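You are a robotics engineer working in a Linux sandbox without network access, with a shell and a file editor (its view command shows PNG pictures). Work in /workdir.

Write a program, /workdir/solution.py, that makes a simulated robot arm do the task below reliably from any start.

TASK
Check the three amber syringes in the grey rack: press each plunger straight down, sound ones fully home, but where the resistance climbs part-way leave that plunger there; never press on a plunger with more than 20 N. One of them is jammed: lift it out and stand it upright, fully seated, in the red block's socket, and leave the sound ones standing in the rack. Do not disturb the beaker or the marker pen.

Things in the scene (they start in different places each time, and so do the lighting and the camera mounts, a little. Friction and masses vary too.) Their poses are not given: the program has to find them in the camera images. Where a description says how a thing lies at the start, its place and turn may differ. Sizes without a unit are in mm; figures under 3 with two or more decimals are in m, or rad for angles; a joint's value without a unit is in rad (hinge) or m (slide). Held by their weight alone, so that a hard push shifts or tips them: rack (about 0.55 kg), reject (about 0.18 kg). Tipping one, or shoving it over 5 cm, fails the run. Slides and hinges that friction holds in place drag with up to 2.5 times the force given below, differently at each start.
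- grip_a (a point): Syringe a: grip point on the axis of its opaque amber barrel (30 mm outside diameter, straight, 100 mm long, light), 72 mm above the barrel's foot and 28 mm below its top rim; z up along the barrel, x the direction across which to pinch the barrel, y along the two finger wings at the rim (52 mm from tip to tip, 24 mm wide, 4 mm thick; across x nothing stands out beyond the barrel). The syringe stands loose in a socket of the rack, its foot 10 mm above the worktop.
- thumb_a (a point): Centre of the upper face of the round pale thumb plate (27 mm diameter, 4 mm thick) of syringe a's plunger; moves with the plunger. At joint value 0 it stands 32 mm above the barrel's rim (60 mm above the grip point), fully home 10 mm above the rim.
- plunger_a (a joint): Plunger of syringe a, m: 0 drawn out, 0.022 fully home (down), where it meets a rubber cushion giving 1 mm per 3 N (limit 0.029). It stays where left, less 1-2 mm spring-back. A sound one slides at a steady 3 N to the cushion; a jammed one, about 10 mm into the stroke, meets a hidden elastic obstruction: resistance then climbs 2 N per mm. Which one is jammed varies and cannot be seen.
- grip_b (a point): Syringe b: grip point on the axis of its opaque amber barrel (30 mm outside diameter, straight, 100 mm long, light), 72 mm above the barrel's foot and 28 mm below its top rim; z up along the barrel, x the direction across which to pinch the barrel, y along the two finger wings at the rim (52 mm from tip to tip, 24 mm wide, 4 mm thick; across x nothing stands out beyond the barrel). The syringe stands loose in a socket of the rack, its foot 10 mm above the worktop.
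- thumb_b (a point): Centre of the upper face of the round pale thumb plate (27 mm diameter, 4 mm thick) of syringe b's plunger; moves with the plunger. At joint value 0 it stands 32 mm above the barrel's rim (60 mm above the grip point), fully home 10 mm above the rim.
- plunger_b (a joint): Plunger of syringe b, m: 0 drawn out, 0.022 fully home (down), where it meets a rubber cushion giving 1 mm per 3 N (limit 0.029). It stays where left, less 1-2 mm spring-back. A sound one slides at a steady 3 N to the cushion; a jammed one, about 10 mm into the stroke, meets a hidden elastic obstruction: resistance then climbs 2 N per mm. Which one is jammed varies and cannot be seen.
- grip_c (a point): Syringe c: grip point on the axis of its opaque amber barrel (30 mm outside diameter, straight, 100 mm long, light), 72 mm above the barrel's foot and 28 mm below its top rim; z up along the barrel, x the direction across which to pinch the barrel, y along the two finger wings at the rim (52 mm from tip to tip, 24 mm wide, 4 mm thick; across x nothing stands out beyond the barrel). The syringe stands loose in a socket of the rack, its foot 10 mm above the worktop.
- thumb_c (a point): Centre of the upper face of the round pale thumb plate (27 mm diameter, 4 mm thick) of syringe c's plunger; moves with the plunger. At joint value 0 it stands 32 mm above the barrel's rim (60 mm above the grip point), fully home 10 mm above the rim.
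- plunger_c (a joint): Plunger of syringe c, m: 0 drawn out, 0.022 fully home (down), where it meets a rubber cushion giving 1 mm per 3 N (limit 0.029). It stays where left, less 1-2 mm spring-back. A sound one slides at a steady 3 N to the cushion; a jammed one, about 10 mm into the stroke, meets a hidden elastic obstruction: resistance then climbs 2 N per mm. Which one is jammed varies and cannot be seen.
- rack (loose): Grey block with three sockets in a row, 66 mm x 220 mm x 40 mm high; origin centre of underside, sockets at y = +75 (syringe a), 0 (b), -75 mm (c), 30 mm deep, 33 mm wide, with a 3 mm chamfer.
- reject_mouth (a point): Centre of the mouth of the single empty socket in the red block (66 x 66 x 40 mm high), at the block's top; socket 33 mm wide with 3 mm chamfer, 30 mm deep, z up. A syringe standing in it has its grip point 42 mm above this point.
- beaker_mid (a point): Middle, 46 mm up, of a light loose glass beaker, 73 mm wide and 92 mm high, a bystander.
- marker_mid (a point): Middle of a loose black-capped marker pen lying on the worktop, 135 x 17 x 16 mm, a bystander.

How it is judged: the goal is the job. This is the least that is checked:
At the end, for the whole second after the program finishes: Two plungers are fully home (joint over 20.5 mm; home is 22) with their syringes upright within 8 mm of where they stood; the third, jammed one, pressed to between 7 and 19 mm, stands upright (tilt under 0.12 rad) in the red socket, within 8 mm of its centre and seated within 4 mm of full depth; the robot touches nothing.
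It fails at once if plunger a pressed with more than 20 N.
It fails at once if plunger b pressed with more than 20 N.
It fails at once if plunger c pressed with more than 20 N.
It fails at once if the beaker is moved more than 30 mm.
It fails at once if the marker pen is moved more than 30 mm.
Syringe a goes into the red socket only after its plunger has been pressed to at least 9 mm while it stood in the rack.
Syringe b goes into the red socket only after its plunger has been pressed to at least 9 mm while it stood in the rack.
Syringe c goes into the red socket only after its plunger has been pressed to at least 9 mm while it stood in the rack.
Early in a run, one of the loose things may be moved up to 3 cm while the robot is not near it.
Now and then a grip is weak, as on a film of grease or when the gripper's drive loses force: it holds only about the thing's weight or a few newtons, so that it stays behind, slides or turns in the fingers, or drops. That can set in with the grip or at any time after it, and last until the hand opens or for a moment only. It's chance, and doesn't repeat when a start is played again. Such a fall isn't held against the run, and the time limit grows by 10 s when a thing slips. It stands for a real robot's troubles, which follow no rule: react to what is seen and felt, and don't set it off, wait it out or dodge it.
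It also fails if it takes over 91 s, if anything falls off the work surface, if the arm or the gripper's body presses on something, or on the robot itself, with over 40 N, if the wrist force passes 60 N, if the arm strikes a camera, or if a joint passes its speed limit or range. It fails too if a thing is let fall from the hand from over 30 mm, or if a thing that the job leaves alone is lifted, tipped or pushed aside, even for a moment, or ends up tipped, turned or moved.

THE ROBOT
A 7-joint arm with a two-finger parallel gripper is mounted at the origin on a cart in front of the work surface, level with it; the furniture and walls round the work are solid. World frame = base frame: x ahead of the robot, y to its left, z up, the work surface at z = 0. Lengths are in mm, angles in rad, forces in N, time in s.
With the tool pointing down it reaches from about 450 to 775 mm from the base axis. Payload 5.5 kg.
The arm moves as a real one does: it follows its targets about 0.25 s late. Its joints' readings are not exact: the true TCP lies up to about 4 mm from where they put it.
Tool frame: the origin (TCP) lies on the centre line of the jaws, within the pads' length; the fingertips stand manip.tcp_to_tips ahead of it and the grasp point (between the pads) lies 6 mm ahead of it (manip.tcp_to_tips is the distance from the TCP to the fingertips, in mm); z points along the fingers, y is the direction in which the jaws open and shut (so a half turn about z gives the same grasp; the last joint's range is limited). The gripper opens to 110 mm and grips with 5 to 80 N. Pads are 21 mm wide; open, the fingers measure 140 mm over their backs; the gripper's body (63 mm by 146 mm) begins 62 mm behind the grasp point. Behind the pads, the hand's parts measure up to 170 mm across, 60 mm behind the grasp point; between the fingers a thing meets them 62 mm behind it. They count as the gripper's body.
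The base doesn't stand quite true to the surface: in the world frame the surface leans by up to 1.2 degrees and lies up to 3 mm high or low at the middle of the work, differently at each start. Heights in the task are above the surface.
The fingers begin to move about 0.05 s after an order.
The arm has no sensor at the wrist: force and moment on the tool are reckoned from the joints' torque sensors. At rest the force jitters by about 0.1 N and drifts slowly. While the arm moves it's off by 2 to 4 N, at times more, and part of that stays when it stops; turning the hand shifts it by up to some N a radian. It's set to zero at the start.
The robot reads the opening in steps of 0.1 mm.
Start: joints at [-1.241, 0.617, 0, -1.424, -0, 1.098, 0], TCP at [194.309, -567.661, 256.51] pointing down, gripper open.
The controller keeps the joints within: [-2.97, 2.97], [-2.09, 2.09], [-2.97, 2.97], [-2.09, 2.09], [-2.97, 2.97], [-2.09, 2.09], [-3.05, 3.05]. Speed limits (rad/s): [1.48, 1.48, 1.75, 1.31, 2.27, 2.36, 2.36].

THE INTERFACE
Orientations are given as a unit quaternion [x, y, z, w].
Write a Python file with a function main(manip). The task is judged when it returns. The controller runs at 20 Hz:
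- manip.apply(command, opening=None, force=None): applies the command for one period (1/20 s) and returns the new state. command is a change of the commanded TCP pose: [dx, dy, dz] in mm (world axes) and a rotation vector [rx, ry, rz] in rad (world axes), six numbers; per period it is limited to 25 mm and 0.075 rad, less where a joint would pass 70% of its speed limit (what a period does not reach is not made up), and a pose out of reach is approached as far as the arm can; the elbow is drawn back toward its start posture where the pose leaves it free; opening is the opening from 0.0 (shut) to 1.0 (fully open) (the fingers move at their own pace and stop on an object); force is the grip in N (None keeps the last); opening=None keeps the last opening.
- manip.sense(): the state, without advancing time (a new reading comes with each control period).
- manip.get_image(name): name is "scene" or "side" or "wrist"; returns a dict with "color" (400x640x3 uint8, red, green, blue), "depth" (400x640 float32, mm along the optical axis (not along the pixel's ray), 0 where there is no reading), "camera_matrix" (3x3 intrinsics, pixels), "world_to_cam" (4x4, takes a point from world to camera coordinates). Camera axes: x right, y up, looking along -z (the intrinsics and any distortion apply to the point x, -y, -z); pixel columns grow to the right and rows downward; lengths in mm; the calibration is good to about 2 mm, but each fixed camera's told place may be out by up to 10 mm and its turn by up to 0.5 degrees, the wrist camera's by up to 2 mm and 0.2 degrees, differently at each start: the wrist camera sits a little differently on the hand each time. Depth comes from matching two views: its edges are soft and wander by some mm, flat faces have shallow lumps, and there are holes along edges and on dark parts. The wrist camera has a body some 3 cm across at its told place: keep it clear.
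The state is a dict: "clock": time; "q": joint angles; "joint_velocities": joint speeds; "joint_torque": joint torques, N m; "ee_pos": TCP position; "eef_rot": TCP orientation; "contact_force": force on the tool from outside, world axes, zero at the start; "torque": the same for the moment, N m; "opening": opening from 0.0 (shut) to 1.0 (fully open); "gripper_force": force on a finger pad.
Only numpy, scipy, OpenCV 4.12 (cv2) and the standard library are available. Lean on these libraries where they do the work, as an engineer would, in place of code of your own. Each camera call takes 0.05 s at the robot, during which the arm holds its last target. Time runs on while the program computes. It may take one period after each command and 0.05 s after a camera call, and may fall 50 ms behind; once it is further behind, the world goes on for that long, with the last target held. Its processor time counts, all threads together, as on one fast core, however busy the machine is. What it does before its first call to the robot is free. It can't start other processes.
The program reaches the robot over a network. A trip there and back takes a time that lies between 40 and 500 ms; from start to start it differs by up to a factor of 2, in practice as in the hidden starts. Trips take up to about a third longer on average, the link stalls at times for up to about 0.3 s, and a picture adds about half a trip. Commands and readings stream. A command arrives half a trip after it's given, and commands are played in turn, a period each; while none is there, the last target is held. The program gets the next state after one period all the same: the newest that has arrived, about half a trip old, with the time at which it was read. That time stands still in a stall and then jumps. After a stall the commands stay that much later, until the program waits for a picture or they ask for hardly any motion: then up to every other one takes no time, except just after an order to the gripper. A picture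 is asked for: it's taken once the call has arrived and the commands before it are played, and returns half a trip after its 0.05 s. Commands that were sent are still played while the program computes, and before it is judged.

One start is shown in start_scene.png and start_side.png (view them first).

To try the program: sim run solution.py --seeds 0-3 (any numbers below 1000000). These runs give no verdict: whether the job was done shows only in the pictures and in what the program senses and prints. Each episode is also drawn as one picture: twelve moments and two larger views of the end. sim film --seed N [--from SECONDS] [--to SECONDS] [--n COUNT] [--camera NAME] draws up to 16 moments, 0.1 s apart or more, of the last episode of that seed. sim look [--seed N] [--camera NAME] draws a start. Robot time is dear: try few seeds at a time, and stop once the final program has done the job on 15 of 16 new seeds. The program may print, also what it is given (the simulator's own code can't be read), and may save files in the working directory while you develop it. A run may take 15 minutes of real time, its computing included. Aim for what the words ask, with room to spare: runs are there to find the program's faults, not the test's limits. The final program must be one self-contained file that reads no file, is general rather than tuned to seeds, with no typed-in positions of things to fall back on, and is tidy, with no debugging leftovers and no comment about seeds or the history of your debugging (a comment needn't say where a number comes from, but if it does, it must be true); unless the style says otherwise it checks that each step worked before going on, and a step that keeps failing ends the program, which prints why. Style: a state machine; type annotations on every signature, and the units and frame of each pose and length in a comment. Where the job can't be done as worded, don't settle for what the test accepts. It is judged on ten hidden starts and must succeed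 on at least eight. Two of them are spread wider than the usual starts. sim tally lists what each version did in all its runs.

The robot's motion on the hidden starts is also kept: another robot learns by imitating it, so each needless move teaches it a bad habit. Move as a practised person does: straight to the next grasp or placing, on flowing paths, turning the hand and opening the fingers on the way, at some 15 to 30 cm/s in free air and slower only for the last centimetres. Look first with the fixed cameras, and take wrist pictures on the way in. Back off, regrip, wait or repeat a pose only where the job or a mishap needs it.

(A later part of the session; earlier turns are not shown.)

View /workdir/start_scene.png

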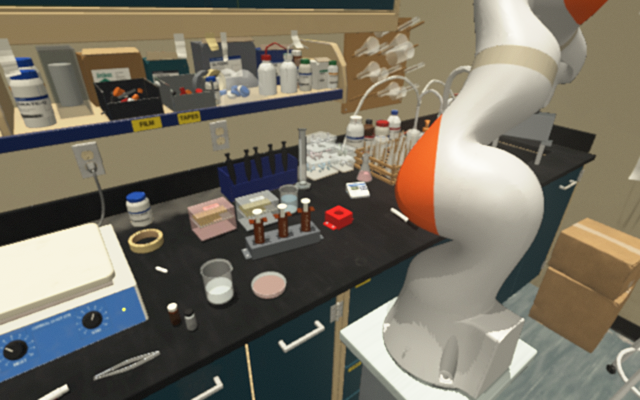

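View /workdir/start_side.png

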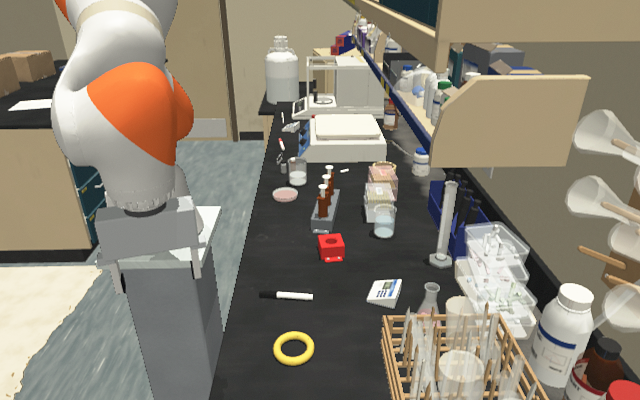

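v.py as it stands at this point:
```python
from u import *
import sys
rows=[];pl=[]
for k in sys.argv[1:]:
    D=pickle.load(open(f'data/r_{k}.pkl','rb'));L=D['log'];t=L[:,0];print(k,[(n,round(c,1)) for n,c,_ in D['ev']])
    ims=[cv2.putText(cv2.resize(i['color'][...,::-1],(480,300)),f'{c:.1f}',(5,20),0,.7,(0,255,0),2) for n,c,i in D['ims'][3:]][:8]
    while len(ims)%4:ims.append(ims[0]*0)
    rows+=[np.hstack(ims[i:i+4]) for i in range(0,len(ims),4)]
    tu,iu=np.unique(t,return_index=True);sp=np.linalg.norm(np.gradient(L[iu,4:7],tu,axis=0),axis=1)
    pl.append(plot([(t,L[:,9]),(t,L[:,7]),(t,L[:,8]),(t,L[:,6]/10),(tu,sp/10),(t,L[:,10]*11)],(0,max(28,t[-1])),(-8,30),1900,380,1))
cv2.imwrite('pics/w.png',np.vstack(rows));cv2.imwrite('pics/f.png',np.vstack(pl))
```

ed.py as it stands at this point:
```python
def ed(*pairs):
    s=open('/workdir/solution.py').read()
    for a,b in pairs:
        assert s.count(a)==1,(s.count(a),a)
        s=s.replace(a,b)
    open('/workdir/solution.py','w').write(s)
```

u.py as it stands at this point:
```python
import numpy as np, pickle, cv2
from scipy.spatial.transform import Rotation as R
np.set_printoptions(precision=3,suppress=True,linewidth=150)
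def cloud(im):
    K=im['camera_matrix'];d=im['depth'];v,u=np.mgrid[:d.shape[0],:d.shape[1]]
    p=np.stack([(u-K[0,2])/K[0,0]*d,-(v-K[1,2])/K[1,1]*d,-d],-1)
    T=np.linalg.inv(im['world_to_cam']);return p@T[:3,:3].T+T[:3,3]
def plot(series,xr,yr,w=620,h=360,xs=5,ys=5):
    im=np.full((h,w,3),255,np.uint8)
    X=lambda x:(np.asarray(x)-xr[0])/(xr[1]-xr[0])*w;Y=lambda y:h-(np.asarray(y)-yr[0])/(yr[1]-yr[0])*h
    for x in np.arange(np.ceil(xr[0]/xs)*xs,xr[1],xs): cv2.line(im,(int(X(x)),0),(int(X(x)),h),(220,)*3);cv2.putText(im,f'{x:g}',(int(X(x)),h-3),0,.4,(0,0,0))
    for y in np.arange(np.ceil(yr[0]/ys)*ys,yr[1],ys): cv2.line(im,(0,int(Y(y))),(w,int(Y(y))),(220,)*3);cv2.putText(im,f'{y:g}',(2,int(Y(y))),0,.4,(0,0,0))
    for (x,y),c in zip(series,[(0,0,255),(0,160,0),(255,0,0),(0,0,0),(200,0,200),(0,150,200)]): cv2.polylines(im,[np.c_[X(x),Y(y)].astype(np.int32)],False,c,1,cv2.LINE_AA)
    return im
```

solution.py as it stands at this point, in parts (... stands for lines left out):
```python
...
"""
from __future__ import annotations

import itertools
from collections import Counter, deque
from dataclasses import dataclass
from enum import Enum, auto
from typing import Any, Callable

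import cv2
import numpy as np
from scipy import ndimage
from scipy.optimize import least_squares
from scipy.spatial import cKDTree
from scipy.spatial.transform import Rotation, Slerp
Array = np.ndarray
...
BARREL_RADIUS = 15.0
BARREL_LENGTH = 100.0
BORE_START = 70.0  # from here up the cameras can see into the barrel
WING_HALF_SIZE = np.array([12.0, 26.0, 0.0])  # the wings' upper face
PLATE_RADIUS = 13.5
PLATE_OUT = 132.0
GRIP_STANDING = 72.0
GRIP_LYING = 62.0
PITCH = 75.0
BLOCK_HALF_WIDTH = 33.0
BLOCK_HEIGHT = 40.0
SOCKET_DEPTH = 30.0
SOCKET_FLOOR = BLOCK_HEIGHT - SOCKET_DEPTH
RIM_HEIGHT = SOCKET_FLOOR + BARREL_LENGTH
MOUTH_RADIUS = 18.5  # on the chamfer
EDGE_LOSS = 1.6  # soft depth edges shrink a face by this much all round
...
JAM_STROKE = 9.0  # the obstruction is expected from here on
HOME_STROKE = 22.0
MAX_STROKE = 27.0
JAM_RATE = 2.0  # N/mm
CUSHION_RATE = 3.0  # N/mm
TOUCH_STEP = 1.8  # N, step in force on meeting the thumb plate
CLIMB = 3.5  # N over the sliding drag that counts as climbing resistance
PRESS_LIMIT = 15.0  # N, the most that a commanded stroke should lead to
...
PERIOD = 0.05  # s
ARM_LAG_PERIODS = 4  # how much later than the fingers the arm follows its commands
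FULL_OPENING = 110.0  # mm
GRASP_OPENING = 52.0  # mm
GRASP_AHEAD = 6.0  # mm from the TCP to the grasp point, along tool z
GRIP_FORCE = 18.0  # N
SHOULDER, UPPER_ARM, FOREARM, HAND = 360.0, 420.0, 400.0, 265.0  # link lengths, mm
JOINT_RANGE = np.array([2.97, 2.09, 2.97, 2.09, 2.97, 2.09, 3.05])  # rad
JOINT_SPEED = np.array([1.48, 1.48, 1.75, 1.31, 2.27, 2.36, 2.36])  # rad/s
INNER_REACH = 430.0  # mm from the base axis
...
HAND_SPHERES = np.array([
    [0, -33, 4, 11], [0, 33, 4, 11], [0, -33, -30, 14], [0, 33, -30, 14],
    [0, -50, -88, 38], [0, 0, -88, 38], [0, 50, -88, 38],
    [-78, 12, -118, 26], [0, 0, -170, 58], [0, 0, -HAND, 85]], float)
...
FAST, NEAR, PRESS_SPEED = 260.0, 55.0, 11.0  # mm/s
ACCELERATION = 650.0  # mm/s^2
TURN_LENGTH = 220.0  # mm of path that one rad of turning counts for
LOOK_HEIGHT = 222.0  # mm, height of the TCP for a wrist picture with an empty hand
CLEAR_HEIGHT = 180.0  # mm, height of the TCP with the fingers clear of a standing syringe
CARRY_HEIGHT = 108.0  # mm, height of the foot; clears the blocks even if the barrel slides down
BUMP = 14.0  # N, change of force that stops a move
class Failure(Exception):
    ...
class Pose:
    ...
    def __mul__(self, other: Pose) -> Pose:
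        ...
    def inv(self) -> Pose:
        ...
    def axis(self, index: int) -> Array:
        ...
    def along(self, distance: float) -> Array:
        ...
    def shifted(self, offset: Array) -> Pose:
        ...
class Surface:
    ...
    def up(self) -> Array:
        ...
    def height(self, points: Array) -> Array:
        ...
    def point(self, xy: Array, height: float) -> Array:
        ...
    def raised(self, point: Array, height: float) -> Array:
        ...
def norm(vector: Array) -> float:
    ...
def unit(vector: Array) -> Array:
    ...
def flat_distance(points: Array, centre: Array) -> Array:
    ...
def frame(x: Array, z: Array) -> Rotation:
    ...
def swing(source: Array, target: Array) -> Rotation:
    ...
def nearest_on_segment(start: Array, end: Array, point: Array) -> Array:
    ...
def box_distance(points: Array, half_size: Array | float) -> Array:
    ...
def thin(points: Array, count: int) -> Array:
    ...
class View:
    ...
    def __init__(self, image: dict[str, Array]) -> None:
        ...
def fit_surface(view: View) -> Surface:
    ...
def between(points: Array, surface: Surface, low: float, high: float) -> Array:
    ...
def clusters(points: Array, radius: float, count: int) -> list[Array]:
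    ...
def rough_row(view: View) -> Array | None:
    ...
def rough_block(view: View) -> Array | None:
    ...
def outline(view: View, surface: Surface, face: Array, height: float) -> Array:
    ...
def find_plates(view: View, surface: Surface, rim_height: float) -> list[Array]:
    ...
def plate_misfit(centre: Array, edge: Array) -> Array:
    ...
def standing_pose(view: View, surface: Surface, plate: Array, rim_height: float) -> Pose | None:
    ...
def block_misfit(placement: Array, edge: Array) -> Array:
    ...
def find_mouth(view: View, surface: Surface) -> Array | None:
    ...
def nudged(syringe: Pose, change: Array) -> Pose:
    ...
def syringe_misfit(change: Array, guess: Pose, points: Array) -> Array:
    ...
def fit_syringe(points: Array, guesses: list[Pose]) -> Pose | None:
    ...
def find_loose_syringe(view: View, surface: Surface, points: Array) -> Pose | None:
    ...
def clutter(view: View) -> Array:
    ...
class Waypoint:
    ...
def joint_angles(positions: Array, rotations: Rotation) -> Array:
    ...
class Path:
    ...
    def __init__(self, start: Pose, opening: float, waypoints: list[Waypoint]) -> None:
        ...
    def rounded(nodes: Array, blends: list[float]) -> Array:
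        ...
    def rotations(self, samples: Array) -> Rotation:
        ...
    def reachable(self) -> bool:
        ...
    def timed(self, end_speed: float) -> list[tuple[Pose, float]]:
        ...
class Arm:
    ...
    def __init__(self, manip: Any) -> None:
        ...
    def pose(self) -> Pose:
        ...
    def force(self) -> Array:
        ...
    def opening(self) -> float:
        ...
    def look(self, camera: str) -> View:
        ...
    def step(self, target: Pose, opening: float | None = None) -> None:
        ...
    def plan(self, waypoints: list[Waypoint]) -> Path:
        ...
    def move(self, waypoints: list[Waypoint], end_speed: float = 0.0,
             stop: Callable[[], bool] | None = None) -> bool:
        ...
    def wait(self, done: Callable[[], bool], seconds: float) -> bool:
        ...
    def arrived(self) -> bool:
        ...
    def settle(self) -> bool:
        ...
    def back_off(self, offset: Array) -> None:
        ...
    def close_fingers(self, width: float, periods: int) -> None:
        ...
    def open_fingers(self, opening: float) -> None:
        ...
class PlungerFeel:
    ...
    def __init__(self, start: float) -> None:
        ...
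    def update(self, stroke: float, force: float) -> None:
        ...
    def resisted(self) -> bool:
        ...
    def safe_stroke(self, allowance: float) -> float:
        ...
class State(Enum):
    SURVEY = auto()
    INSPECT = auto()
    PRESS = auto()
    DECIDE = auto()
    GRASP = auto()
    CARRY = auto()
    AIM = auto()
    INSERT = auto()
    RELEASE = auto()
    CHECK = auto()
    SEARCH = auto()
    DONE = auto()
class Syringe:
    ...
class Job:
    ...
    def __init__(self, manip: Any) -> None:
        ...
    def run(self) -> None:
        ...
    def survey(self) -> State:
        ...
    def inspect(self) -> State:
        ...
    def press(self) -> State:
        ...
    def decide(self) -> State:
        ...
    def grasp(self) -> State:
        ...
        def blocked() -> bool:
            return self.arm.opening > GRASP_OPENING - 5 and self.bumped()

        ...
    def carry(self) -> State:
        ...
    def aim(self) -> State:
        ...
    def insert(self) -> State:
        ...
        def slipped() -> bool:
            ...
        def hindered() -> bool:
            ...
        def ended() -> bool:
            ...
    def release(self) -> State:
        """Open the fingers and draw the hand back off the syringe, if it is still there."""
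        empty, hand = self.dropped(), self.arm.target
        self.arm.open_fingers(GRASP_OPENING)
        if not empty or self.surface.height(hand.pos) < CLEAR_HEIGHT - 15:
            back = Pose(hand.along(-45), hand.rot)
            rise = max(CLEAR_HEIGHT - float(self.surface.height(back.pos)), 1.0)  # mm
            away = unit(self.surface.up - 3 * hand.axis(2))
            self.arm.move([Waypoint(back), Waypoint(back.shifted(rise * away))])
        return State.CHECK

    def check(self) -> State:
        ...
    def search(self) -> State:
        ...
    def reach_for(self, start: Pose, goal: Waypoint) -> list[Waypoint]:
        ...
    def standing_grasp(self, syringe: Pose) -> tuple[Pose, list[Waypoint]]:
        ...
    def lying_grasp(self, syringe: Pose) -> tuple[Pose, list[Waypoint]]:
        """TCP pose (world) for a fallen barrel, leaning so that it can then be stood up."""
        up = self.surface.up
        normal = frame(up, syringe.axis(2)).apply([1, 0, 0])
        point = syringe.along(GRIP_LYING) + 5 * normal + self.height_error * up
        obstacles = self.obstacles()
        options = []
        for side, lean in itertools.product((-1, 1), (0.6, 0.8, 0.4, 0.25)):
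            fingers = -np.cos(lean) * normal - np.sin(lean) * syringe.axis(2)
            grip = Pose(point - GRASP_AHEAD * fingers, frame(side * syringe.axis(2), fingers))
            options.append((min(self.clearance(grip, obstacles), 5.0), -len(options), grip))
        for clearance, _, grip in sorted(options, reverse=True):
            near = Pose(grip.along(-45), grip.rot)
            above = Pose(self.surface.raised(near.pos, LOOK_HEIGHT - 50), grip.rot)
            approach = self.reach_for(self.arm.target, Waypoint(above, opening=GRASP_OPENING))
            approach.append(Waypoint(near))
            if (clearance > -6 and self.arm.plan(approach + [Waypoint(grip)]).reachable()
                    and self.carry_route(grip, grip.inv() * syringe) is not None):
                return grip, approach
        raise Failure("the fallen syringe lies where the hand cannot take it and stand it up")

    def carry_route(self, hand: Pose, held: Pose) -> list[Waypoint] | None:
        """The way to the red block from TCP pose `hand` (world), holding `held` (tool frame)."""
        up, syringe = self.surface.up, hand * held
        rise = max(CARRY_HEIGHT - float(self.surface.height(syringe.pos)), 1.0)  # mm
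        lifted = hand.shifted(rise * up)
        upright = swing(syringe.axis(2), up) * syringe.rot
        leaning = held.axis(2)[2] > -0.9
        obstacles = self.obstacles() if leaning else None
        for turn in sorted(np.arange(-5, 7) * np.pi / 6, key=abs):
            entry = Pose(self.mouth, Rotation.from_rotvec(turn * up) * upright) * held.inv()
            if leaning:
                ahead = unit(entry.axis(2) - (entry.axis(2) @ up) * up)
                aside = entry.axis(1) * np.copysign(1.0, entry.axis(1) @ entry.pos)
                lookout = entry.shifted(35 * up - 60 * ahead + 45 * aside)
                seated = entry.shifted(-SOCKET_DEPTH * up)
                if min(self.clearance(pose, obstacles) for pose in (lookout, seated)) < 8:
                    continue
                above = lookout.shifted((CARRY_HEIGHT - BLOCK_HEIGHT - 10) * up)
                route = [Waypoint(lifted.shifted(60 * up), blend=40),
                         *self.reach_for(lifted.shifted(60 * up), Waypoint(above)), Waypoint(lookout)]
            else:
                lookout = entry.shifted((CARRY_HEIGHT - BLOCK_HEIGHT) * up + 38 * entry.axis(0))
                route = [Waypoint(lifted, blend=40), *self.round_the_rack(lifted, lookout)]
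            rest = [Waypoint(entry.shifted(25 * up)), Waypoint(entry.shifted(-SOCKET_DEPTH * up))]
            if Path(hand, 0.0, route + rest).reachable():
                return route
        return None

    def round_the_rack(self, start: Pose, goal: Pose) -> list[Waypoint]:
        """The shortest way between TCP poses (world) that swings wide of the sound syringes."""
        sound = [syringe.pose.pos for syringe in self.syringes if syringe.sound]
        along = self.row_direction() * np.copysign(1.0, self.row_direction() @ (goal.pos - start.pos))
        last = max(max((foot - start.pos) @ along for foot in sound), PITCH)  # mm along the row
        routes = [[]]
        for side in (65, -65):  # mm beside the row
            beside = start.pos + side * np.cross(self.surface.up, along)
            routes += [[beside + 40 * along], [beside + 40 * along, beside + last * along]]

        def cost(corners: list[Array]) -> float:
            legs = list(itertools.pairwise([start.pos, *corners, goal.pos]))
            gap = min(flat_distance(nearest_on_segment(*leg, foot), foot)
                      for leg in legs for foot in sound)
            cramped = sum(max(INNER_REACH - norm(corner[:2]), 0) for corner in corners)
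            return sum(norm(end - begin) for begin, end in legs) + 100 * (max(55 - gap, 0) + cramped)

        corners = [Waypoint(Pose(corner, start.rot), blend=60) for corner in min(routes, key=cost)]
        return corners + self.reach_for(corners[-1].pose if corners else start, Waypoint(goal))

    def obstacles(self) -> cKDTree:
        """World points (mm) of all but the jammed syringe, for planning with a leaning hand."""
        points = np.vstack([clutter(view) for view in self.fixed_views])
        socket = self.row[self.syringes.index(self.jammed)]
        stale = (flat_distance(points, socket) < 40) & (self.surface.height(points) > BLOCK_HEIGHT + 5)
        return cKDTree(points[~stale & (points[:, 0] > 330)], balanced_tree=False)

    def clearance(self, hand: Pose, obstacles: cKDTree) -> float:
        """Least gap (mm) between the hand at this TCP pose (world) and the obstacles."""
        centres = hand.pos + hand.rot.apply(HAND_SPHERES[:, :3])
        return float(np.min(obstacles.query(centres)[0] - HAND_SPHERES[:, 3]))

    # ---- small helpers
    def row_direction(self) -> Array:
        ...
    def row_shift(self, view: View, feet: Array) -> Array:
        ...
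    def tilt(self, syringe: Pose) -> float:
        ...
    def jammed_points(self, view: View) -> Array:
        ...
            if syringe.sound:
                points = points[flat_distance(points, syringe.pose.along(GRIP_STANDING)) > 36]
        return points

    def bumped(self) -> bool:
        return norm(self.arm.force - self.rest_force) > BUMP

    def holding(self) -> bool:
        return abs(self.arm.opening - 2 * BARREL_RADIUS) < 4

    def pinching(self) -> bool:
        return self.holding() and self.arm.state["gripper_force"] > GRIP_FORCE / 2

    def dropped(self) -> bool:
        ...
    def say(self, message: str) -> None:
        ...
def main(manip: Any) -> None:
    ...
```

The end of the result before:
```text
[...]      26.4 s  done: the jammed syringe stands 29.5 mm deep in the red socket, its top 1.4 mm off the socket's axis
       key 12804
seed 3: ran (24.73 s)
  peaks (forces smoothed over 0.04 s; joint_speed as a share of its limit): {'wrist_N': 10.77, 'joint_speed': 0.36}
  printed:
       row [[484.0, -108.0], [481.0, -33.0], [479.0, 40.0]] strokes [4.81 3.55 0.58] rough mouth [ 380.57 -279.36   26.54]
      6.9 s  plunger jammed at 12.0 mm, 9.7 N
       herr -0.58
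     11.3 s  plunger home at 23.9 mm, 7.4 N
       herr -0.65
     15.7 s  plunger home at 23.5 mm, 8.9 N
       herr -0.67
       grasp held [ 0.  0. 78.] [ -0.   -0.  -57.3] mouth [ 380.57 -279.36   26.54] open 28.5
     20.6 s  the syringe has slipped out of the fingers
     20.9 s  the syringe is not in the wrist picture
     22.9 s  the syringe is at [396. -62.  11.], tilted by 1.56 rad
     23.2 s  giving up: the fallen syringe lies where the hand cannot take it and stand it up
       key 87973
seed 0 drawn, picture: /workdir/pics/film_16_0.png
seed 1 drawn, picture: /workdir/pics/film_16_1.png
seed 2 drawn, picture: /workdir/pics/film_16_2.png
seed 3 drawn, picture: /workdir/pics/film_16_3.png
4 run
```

```bash
cd /workdir; python3 v.py 3941 87973 12804
```

View /workdir/pics/w.png

View /workdir/pics/film_16_0.png

```text
3941 [('survey', 0.0), ('inspect', 0.9), ('press', 4.7), ('press', 9.1), ('press', 12.0), ('decide', 16.6), ('grasp', 16.6), ('carry', 19.2), ('aim', 21.4), ('release', 21.8), ('check', 21.9), ('search', 22.4), ('check', 23.9), ('grasp', 24.4), ('carry', 26.9), ('aim', 29.3), ('carry', 29.9), ('aim', 31.3), ('carry', 31.7), ('aim', 33.1), ('carry', 33.6), ('aim', 35.0), ('carry', 35.8), ('aim', 37.1), ('carry', 37.5), ('aim', 38.8)]
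87973 [('survey', 0.0), ('inspect', 0.8), ('press', 4.0), ('press', 6.9), ('press', 11.3), ('decide', 15.7), ('grasp', 15.7), ('carry', 18.5), ('release', 20.6), ('check', 20.6), ('search', 20.9), ('check', 22.6), ('grasp', 23.2)]
12804 [('survey', 0.0), ('inspect', 0.8), ('press', 4.3), ('press', 8.9), ('press', 13.3), ('decide', 16.0), ('grasp', 16.0), ('carry', 18.4), ('aim', 20.1), ('insert', 20.5), ('carry', 22.4), ('aim', 23.2), ('insert', 23.4), ('release', 25.4), ('check', 26.1)]
```

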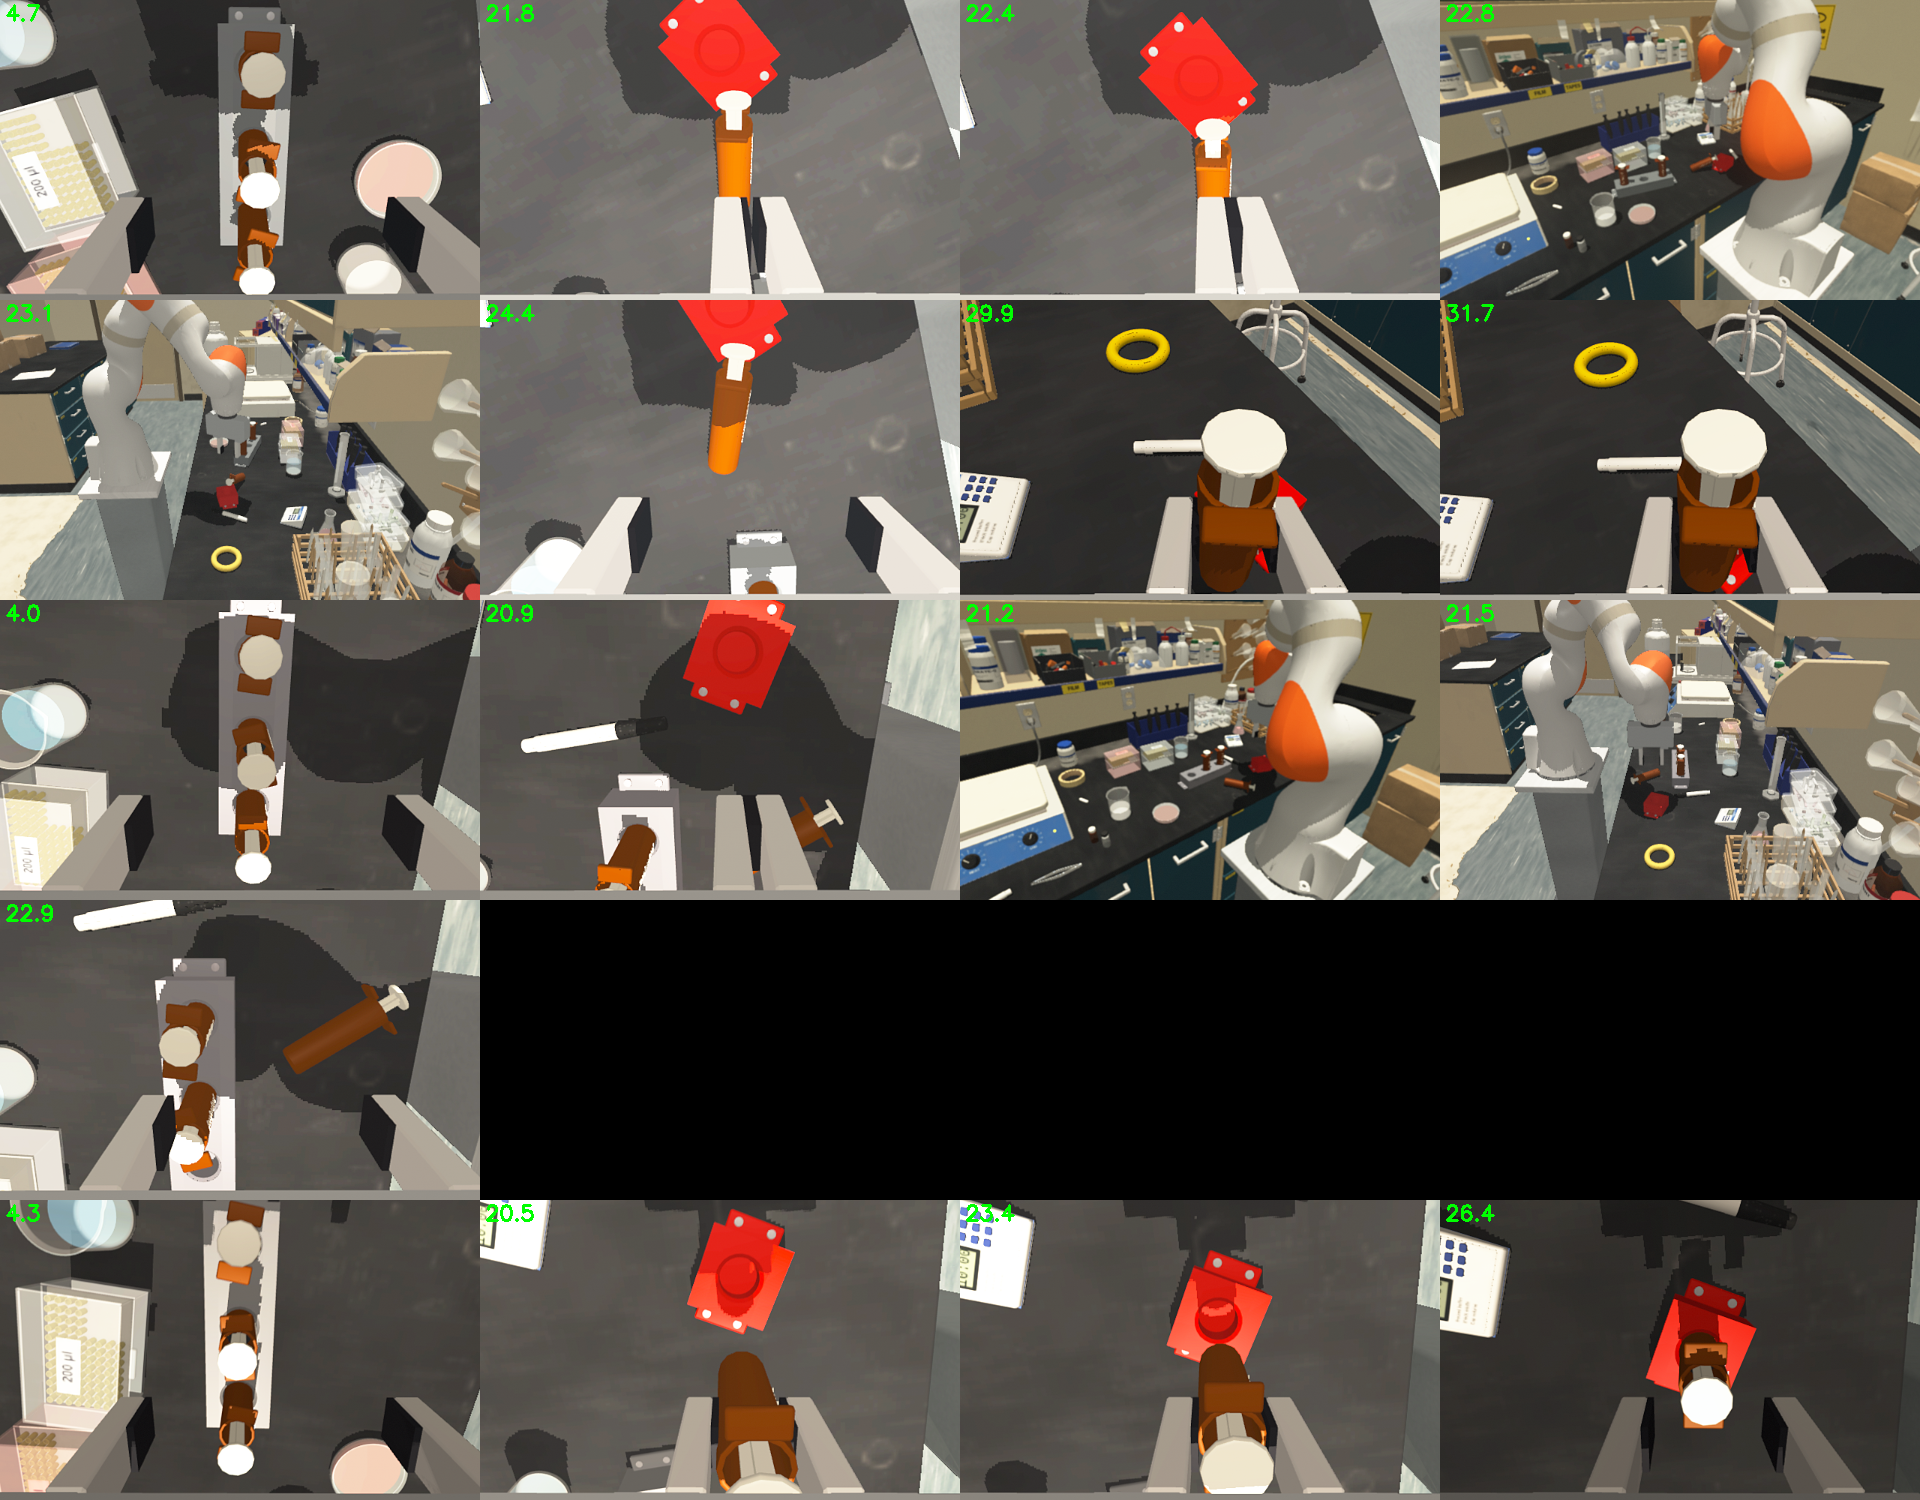

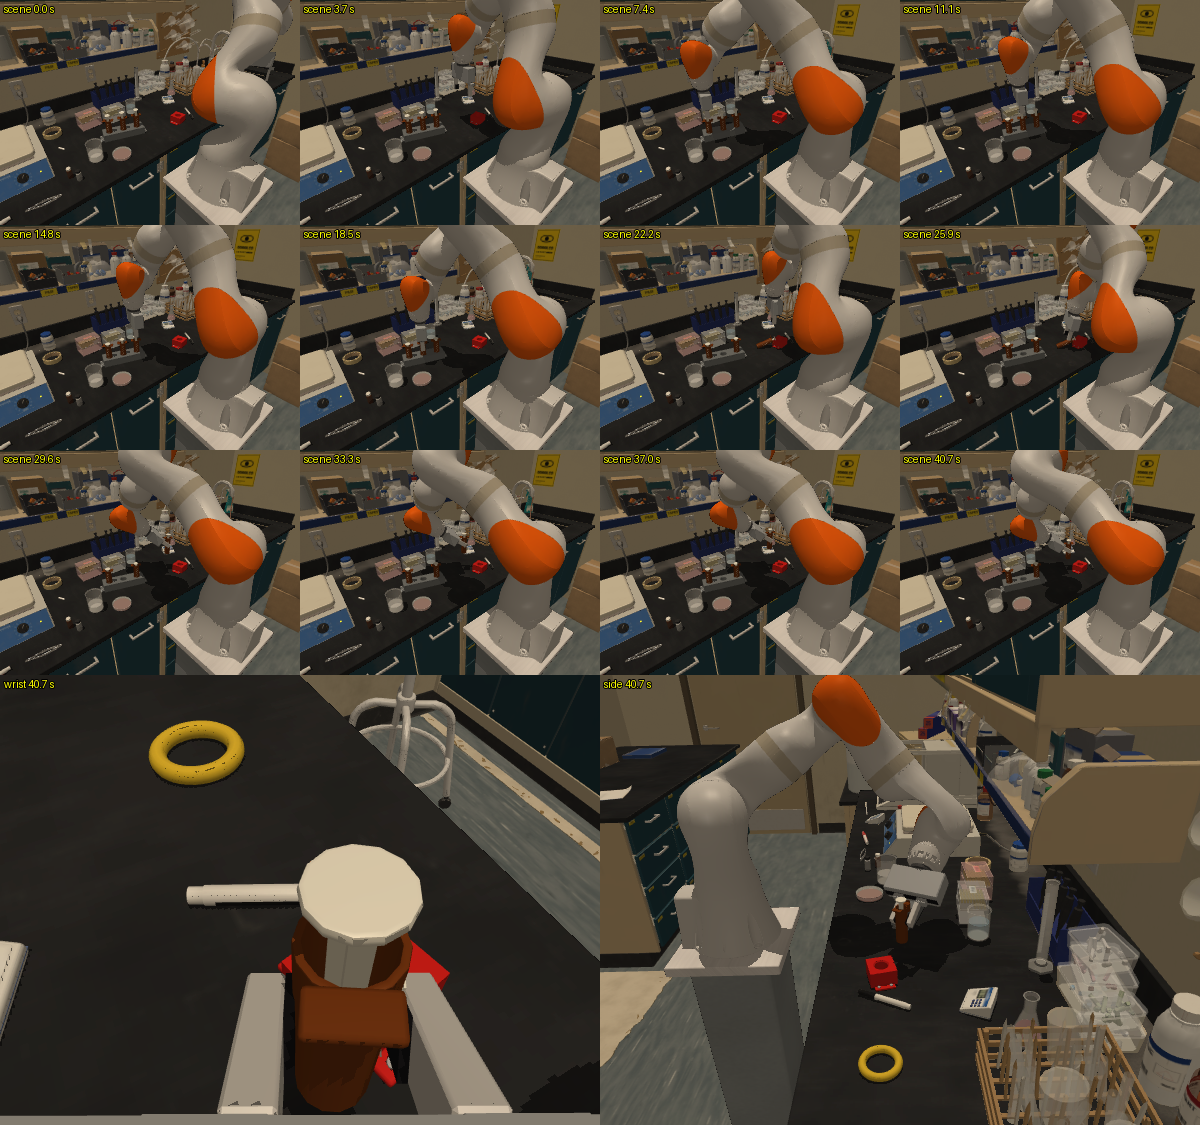

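```bash
cd /workdir; python3 - <<'E'
from ed import ed
s=open('solution.py').read()
def block(a,b): return s[s.index(a):s.index(b,s.index(a))]
ed(
(block("        leaning = held.axis(2)","    def round_the_rack"),'''        leaning = held.axis(2)[2] > -0.9
        obstacles = self.obstacles() if leaning else None
        for turn in sorted(np.arange(-5, 7) * np.pi / 6, key=abs):
            entry = Pose(self.mouth, Rotation.from_rotvec(turn * up) * upright) * held.inv()
            if leaning:
                routes = self.leaning_routes(lifted, entry, obstacles)
            else:
                lookout = entry.shifted((CARRY_HEIGHT - BLOCK_HEIGHT) * up + 28 * entry.axis(0))
                routes = [[Waypoint(lifted, blend=40), *self.round_the_rack(lifted, lookout)]]
            rest = [Waypoint(entry.shifted(25 * up)), Waypoint(entry.shifted(-SOCKET_DEPTH * up))]
            for route in routes:
                if Path(hand, 0.0, route + rest).reachable() or not leaning:
                    return route
        return None

    def leaning_routes(self, lifted: Pose, entry: Pose, obstacles: cKDTree) -> list[list[Waypoint]]:
        """Ways from `lifted` to beside `entry` (TCP, world), where the fingers hide no socket."""
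        up = self.surface.up
        high = Pose(self.surface.raised(lifted.pos, CLEAR_HEIGHT + 15), lifted.rot)
        ahead = frame(entry.axis(2), up).apply([1, 0, 0])
        routes = []
        for side in (1, -1):
            offset = 110 * side * entry.axis(1) - 45 * ahead  # mm, world
            lookout = entry.shifted(35 * up + offset)
            poses = (lookout, entry.shifted(25 * up + offset / 2), entry.shifted(-SOCKET_DEPTH * up))
            if min(self.clearance(pose, obstacles) for pose in poses) > 8:
                above = Waypoint(Pose(self.surface.raised(lookout.pos, CLEAR_HEIGHT + 15), entry.rot))
                routes.append([Waypoint(high), *self.reach_for(high, above), Waypoint(lookout)])
        return sorted(routes, key=lambda route: norm(route[-1].pose.pos - lifted.pos))

'''),
("""            routes += [[beside + 40 * along], [beside + 40 * along, beside + last * along]]
""","""            routes += [[beside + distance * along for distance in distances]
                       for distances in ([40], [40, last], [40, last + 40])]
"""),
("""            cramped = sum(max(INNER_REACH - norm(corner[:2]), 0) for corner in corners)
            return sum(norm(end - begin) for begin, end in legs) + 100 * (max(55 - gap, 0) + cramped)
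""","""            cramped = sum(max(INNER_REACH + 25 - norm(corner[:2]), 0) for corner in corners)
            length = sum(norm(end - begin) for begin, end in legs)
            return length + 100 * max(55 - gap, 0) + 10 * cramped
"""),
("""            self.arm.move([Waypoint(back), Waypoint(back.shifted(rise * away))])
""","""            self.arm.move([Waypoint(back), Waypoint(back.shifted(rise * away))])
        if not self.arm.wait(self.opened, 1.5):
            raise Failure("the fingers do not open")
"""),
("return self.arm.opening > GRASP_OPENING - 5 and self.bumped()","return self.opened() and self.bumped()"),
("    def holding(self)","    def opened(self) -> bool:\n        return self.arm.opening > GRASP_OPENING - 5\n\n    def holding(self)"),
)
s=open('solution.py').read()
ed((block("        leaning = held.axis(2)","    def leaning_routes"),'''        if held.axis(2)[2] < -0.9:  # the barrel lies along the fingers
            entry = Pose(self.mouth, upright) * held.inv()
            lookout = entry.shifted((CARRY_HEIGHT - BLOCK_HEIGHT) * up + 28 * entry.axis(0))
            rise = max(CARRY_HEIGHT - float(self.surface.height(syringe.pos)), 1.0)  # mm
            lifted = hand.shifted(rise * up)
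            return [Waypoint(lifted, blend=40), *self.round_the_rack(lifted, lookout)]
        for turn in sorted(np.arange(-5, 7) * np.pi / 6, key=abs):
            entry = Pose(self.mouth, Rotation.from_rotvec(turn * up) * upright) * held.inv()
            rest = [Waypoint(entry.shifted(25 * up)), Waypoint(entry.shifted(-SOCKET_DEPTH * up))]
            for route in self.leaning_routes(hand, entry):
                if Path(hand, 0.0, route + rest).reachable():
                    return route
        return None

'''),
("""        rise = max(CARRY_HEIGHT - float(self.surface.height(syringe.pos)), 1.0)  # mm
        lifted = hand.shifted(rise * up)
        upright""","        upright"),
("leaning_routes(self, lifted: Pose, entry: Pose, obstacles: cKDTree)","leaning_routes(self, hand: Pose, entry: Pose)"),
("Ways from `lifted`","Ways from `hand`"),
("raised(lifted.pos, CLEAR_HEIGHT + 15), lifted.rot)","raised(hand.pos, CLEAR_HEIGHT + 15), hand.rot)"),
("        for side in (1, -1):\n            offset","        near_side = np.copysign(1.0, (hand.pos - entry.pos) @ entry.axis(1))\n        for side in (near_side, -near_side):\n            offset"),
("self.clearance(pose, obstacles)","self.clearance(pose)"),("self.clearance(grip, obstacles)","self.clearance(grip)"),
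("        obstacles = self.obstacles()\n",""),
("return sorted(routes, key=lambda route: norm(route[-1].pose.pos - lifted.pos))","return routes"),
("    def obstacles(self)","    @cached_property\n    def obstacles(self)"),
("hand: Pose, obstacles: cKDTree) -> float","hand: Pose) -> float"),("np.min(obstacles.query","np.min(self.obstacles.query"),
("from typing","from functools import cached_property\nfrom typing"),
)
E
cat solution.py devtail.py inj.py > devi.py; sim run devi.py --seeds 0,3,4,5 | grep -v -e herr -e plunger
```

```text
seed 0: ran (24.29 s, 0.23 s of it while the program computed)
  peaks (forces smoothed over 0.04 s; joint_speed as a share of its limit): {'wrist_N': 12.82, 'joint_speed': 0.34}
  printed:
       row [[484.0, 56.0], [506.0, 127.0], [530.0, 198.0]] strokes [0.51 1.75 3.36] rough mouth [ 411.87 -199.69   33.92]
       grasp held [ 0. -0. 78.] [  0.    0.  -57.3] mouth [ 411.87 -199.69   33.92] open 28.5
     21.8 s  the syringe has slipped out of the fingers
       aim held [ 0. -0. 78.] [  0.    0.  -57.3] mouth [ 411.87 -199.69   33.92] open 0.4
     22.8 s  the syringe is at [454. -88.  15.], tilted by 1.57 rad
     22.8 s  giving up: the fallen syringe lies where the hand cannot take it and stand it up
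       key 3941
seed 3: ran (32.89 s, 0.05 s of it while the program computed)
  peaks (forces smoothed over 0.04 s; joint_speed as a share of its limit): {'wrist_N': 10.98, 'joint_speed': 0.41}
  printed:
       row [[484.0, -108.0], [481.0, -33.0], [479.0, 40.0]] strokes [4.81 3.55 0.58] rough mouth [ 380.57 -279.36   26.54]
       grasp held [ 0.  0. 78.] [ -0.   -0.  -57.3] mouth [ 380.57 -279.36   26.54] open 28.5
     20.5 s  the syringe has slipped out of the fingers
     21.2 s  the syringe is not in the wrist picture
     23.4 s  the syringe is at [552. -83.   2.], tilted by 0.00 rad
       grasp held [-0.  0. 78.] [  0.   -0.  -57.3] mouth [ 380.57 -279.36   26.54] open 29.3
       aim held [-5.37 -1.43 79.2 ] [ -0.81   0.67 -57.29] mouth [ 399.2  -277.49   36.19] open 29.2
     31.5 s  done: the jammed syringe stands 30.2 mm deep in the red socket, its top 2.0 mm off the socket's axis
       key 87973
seed 4: ran (32.12 s, 0.05 s of it while the program computed)
  peaks (forces smoothed over 0.04 s; joint_speed as a share of its limit): {'wrist_N': 11.67, 'joint_speed': 0.34}
  printed:
       row [[527.0, 81.0], [545.0, 154.0], [564.0, 225.0]] strokes [2.96 4.74 3.35] rough mouth [ 465.09 -241.59   41.09]
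       grasp held [ 0.  0. 78.] [  0.    0.  -57.3] mouth [ 465.09 -241.59   41.09] open 28.5
     20.1 s  the syringe has slipped out of the fingers
     20.8 s  the syringe is not in the wrist picture
     22.8 s  the syringe is at [598.  84.  -0.], tilted by 0.00 rad
       grasp held [-0. -0. 78.] [  0.   -0.  -57.3] mouth [ 465.09 -241.59   41.09] open 28.3
       aim held [ 8.36 -0.88 79.53] [  2.32   0.32 -57.25] mouth [ 490.99 -240.67   42.19] open 28.3
     30.8 s  done: the jammed syringe stands 30.0 mm deep in the red socket, its top 1.9 mm off the socket's axis
       key 13201
seed 5: ran (24.52 s, 0.14 s of it while the program computed)
  peaks (forces smoothed over 0.04 s; joint_speed as a share of its limit): {'wrist_N': 11.86, 'joint_speed': 0.38}
  printed:
       row [[468.0, -90.0], [466.0, -16.0], [464.0, 59.0]] strokes [2.6  0.12 3.91] rough mouth [ 547.64 -226.57   39.06]
       grasp held [-0.  0. 78.] [  0.    0.  -57.3] mouth [ 547.64 -226.57   39.06] open 28.5
     21.0 s  the barrel is not recognised between the fingers
       aim held [-0.  0. 78.] [  0.    0.  -57.3] mouth [ 547.64 -226.57   39.06] open 33.0
     21.4 s  the barrel is not recognised between the fingers
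       aim held [-0.  0. 78.] [  0.    0.  -57.3] mouth [ 547.64 -226.57   39.06] open 33.0
     21.8 s  the barrel is not recognised between the fingers
       aim held [-0.  0. 78.] [  0.    0.  -57.3] mouth [ 547.64 -226.57   39.06] open 33.0
     22.1 s  the barrel is not recognised between the fingers
       aim held [-0.  0. 78.] [  0.    0.  -57.3] mouth [ 547.64 -226.57   39.06] open 33.0
     22.4 s  the barrel is not recognised between the fingers
       aim held [-0.  0. 78.] [  0.    0.  -57.3] mouth [ 547.64 -226.57   39.06] open 33.0
     22.7 s  the barrel is not recognised between the fingers
       aim held [-0.  0. 78.] [  0.    0.  -57.3] mouth [ 547.64 -226.57   39.06] open 33.0
     23.1 s  the barrel is not recognised between the fingers
       aim held [-0.  0. 78.] [  0.    0.  -57.3] mouth [ 547.64 -226.57   39.06] open 33.0
     23.1 s  giving up: AIM has not led on after 7 tries
       key 57075
seed 0 drawn, picture: /workdir/pics/film_20_0.png
seed 3 drawn, picture: /workdir/pics/film_20_3.png
seed 4 drawn, picture: /workdir/pics/film_20_4.png
seed 5 drawn, picture: /workdir/pics/film_20_5.png
4 run
```

```bash
cd /workdir; python3 v.py 3941 87973 13201 >/dev/null
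cat > c.py <<'E'
from u import *
from solution import *
import sys,time
def mk(k):
    D=pickle.load(open(f'data/r_{k}.pkl','rb'));L=D['log']
    class M:
        tcp_to_tips=19
        def sense(s): return dict(ee_pos=np.array([470.,-100,195]),eef_rot=frame(np.array([.2,1,0]),np.array([0,0,-1.])).as_quat(),contact_force=np.zeros(3),opening=.5,clock=0)
    j=Job(M());j.fixed_views=[View(D['ims'][i][2]) for i in(0,1)];w=View(D['ims'][3][2]);j.surface=S=fit_surface(w)
    j.syringes=[Syringe(standing_pose(w,S,p,110),0,1,True) for p in find_plates(w,S,110)];j.jammed=j.syringes[1];j.jammed.sound=False
    j.row=np.array([s.pose.pos for s in j.syringes]);j.mouth=S.point(rough_block(j.fixed_views[1]),40);return j,D
j,D=mk(3941);w=View(D['ims'][-1][2]);sy=find_loose_syringe(w,j.surface,clusters(j.jammed_points(w),65,1)[0]);print(sy.pos,sy.axis(2))
up=j.surface.up;normal=frame(up,sy.axis(2)).apply([1,0,0])
for side,lean in itertools.product((-1,1),(.8,.6,.4,.25)):
    f=-np.cos(lean)*normal-np.sin(lean)*sy.axis(2);g=Pose(sy.along(62)+5*normal-6*f,frame(side*sy.axis(2),f))
    c=g.pos+g.rot.apply(HAND_SPHERES[:,:3]);print(side,lean,(j.obstacles.query(c)[0]-HAND_SPHERES[:,3]).round(),joint_angles(g.pos[None],R.concatenate([g.rot])).round(2),j.carry_route(g,g.inv()*sy) is not None)
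for k in(3941,13201):
  j,D=mk(k)
  for x in(400,440,480,520,560,600):
    o=''
    for y in(0,-60,-120):
        for a in range(8):
            ax=np.array([np.cos(a*np.pi/4),np.sin(a*np.pi/4),0]);sy=Pose(j.surface.point(np.array([x,y]),15)-60*ax,frame(up,ax))
            try:j.lying_grasp(sy);o+='#'
            except Failure:o+='.'
        o+=' '
    print(x,o)
E
python3 c.py
```

View /workdir/pics/w.png

```text
[453.666 -88.344  15.034] [-0.934 -0.358 -0.003]
-1 0.8 [ 79.  15.  72.  11.  82.  43.  14.  81.  86. 147.] [[-0.7   0.95  0.   -2.34  2.18  0.88 -0.16]] False
-1 0.6 [ 79.  15.  74.  13.  85.  47.  22.  82.  92. 153.] [[-0.58  0.83  0.   -2.33  2.2   0.61 -0.01]] False
-1 0.4 [ 79.  15.  76.  15.  89.  51.  29.  83.  99. 161.] [[-0.47  0.75  0.   -2.27  2.04  0.34  0.29]] False
-1 0.25 [ 79.  15.  78.  18.  91.  55.  33.  87. 104. 167.] [[-0.39  0.73  0.   -2.21  1.44  0.18  0.96]] False
1 0.8 [ 15.  79.  11.  72.  14.  43.  82. 115.  86. 147.] [[-0.7   0.95  0.   -2.34  2.18  0.88  2.98]] False
1 0.6 [ 15.  79.  13.  74.  22.  47.  85. 121.  92. 153.] [[-0.58  0.83  0.   -2.33  2.2   0.61  3.13]] False
1 0.4 [ 15.  79.  15.  76.  29.  51.  89. 124.  99. 161.] [[-0.47  0.75  0.   -2.27  2.04  0.34 -2.86]] False
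1 0.25 [ 15.  79.  18.  78.  33.  55.  91. 114. 104. 167.] [[-0.39  0.73  0.   -2.21  1.44  0.18 -2.18]] False
400 .#....## ##....## ##....## 
440 ......## ###...## ###..### 
480 #.....## ###..### ###..### 
520 #..#..## ###..### ###..### 
560 ####.### ####.### ####.### 
600 .#.#.### ######## ######## 
400 ###...## ##....## ##....## 
440 ###...## ###...## ###..### 
480 .##...## ###..### ###..### 
520 #.#..### ####.### ###..### 
560 #.##.### ####.### ####.### 
600 ...#.#.. ####.### ########
```

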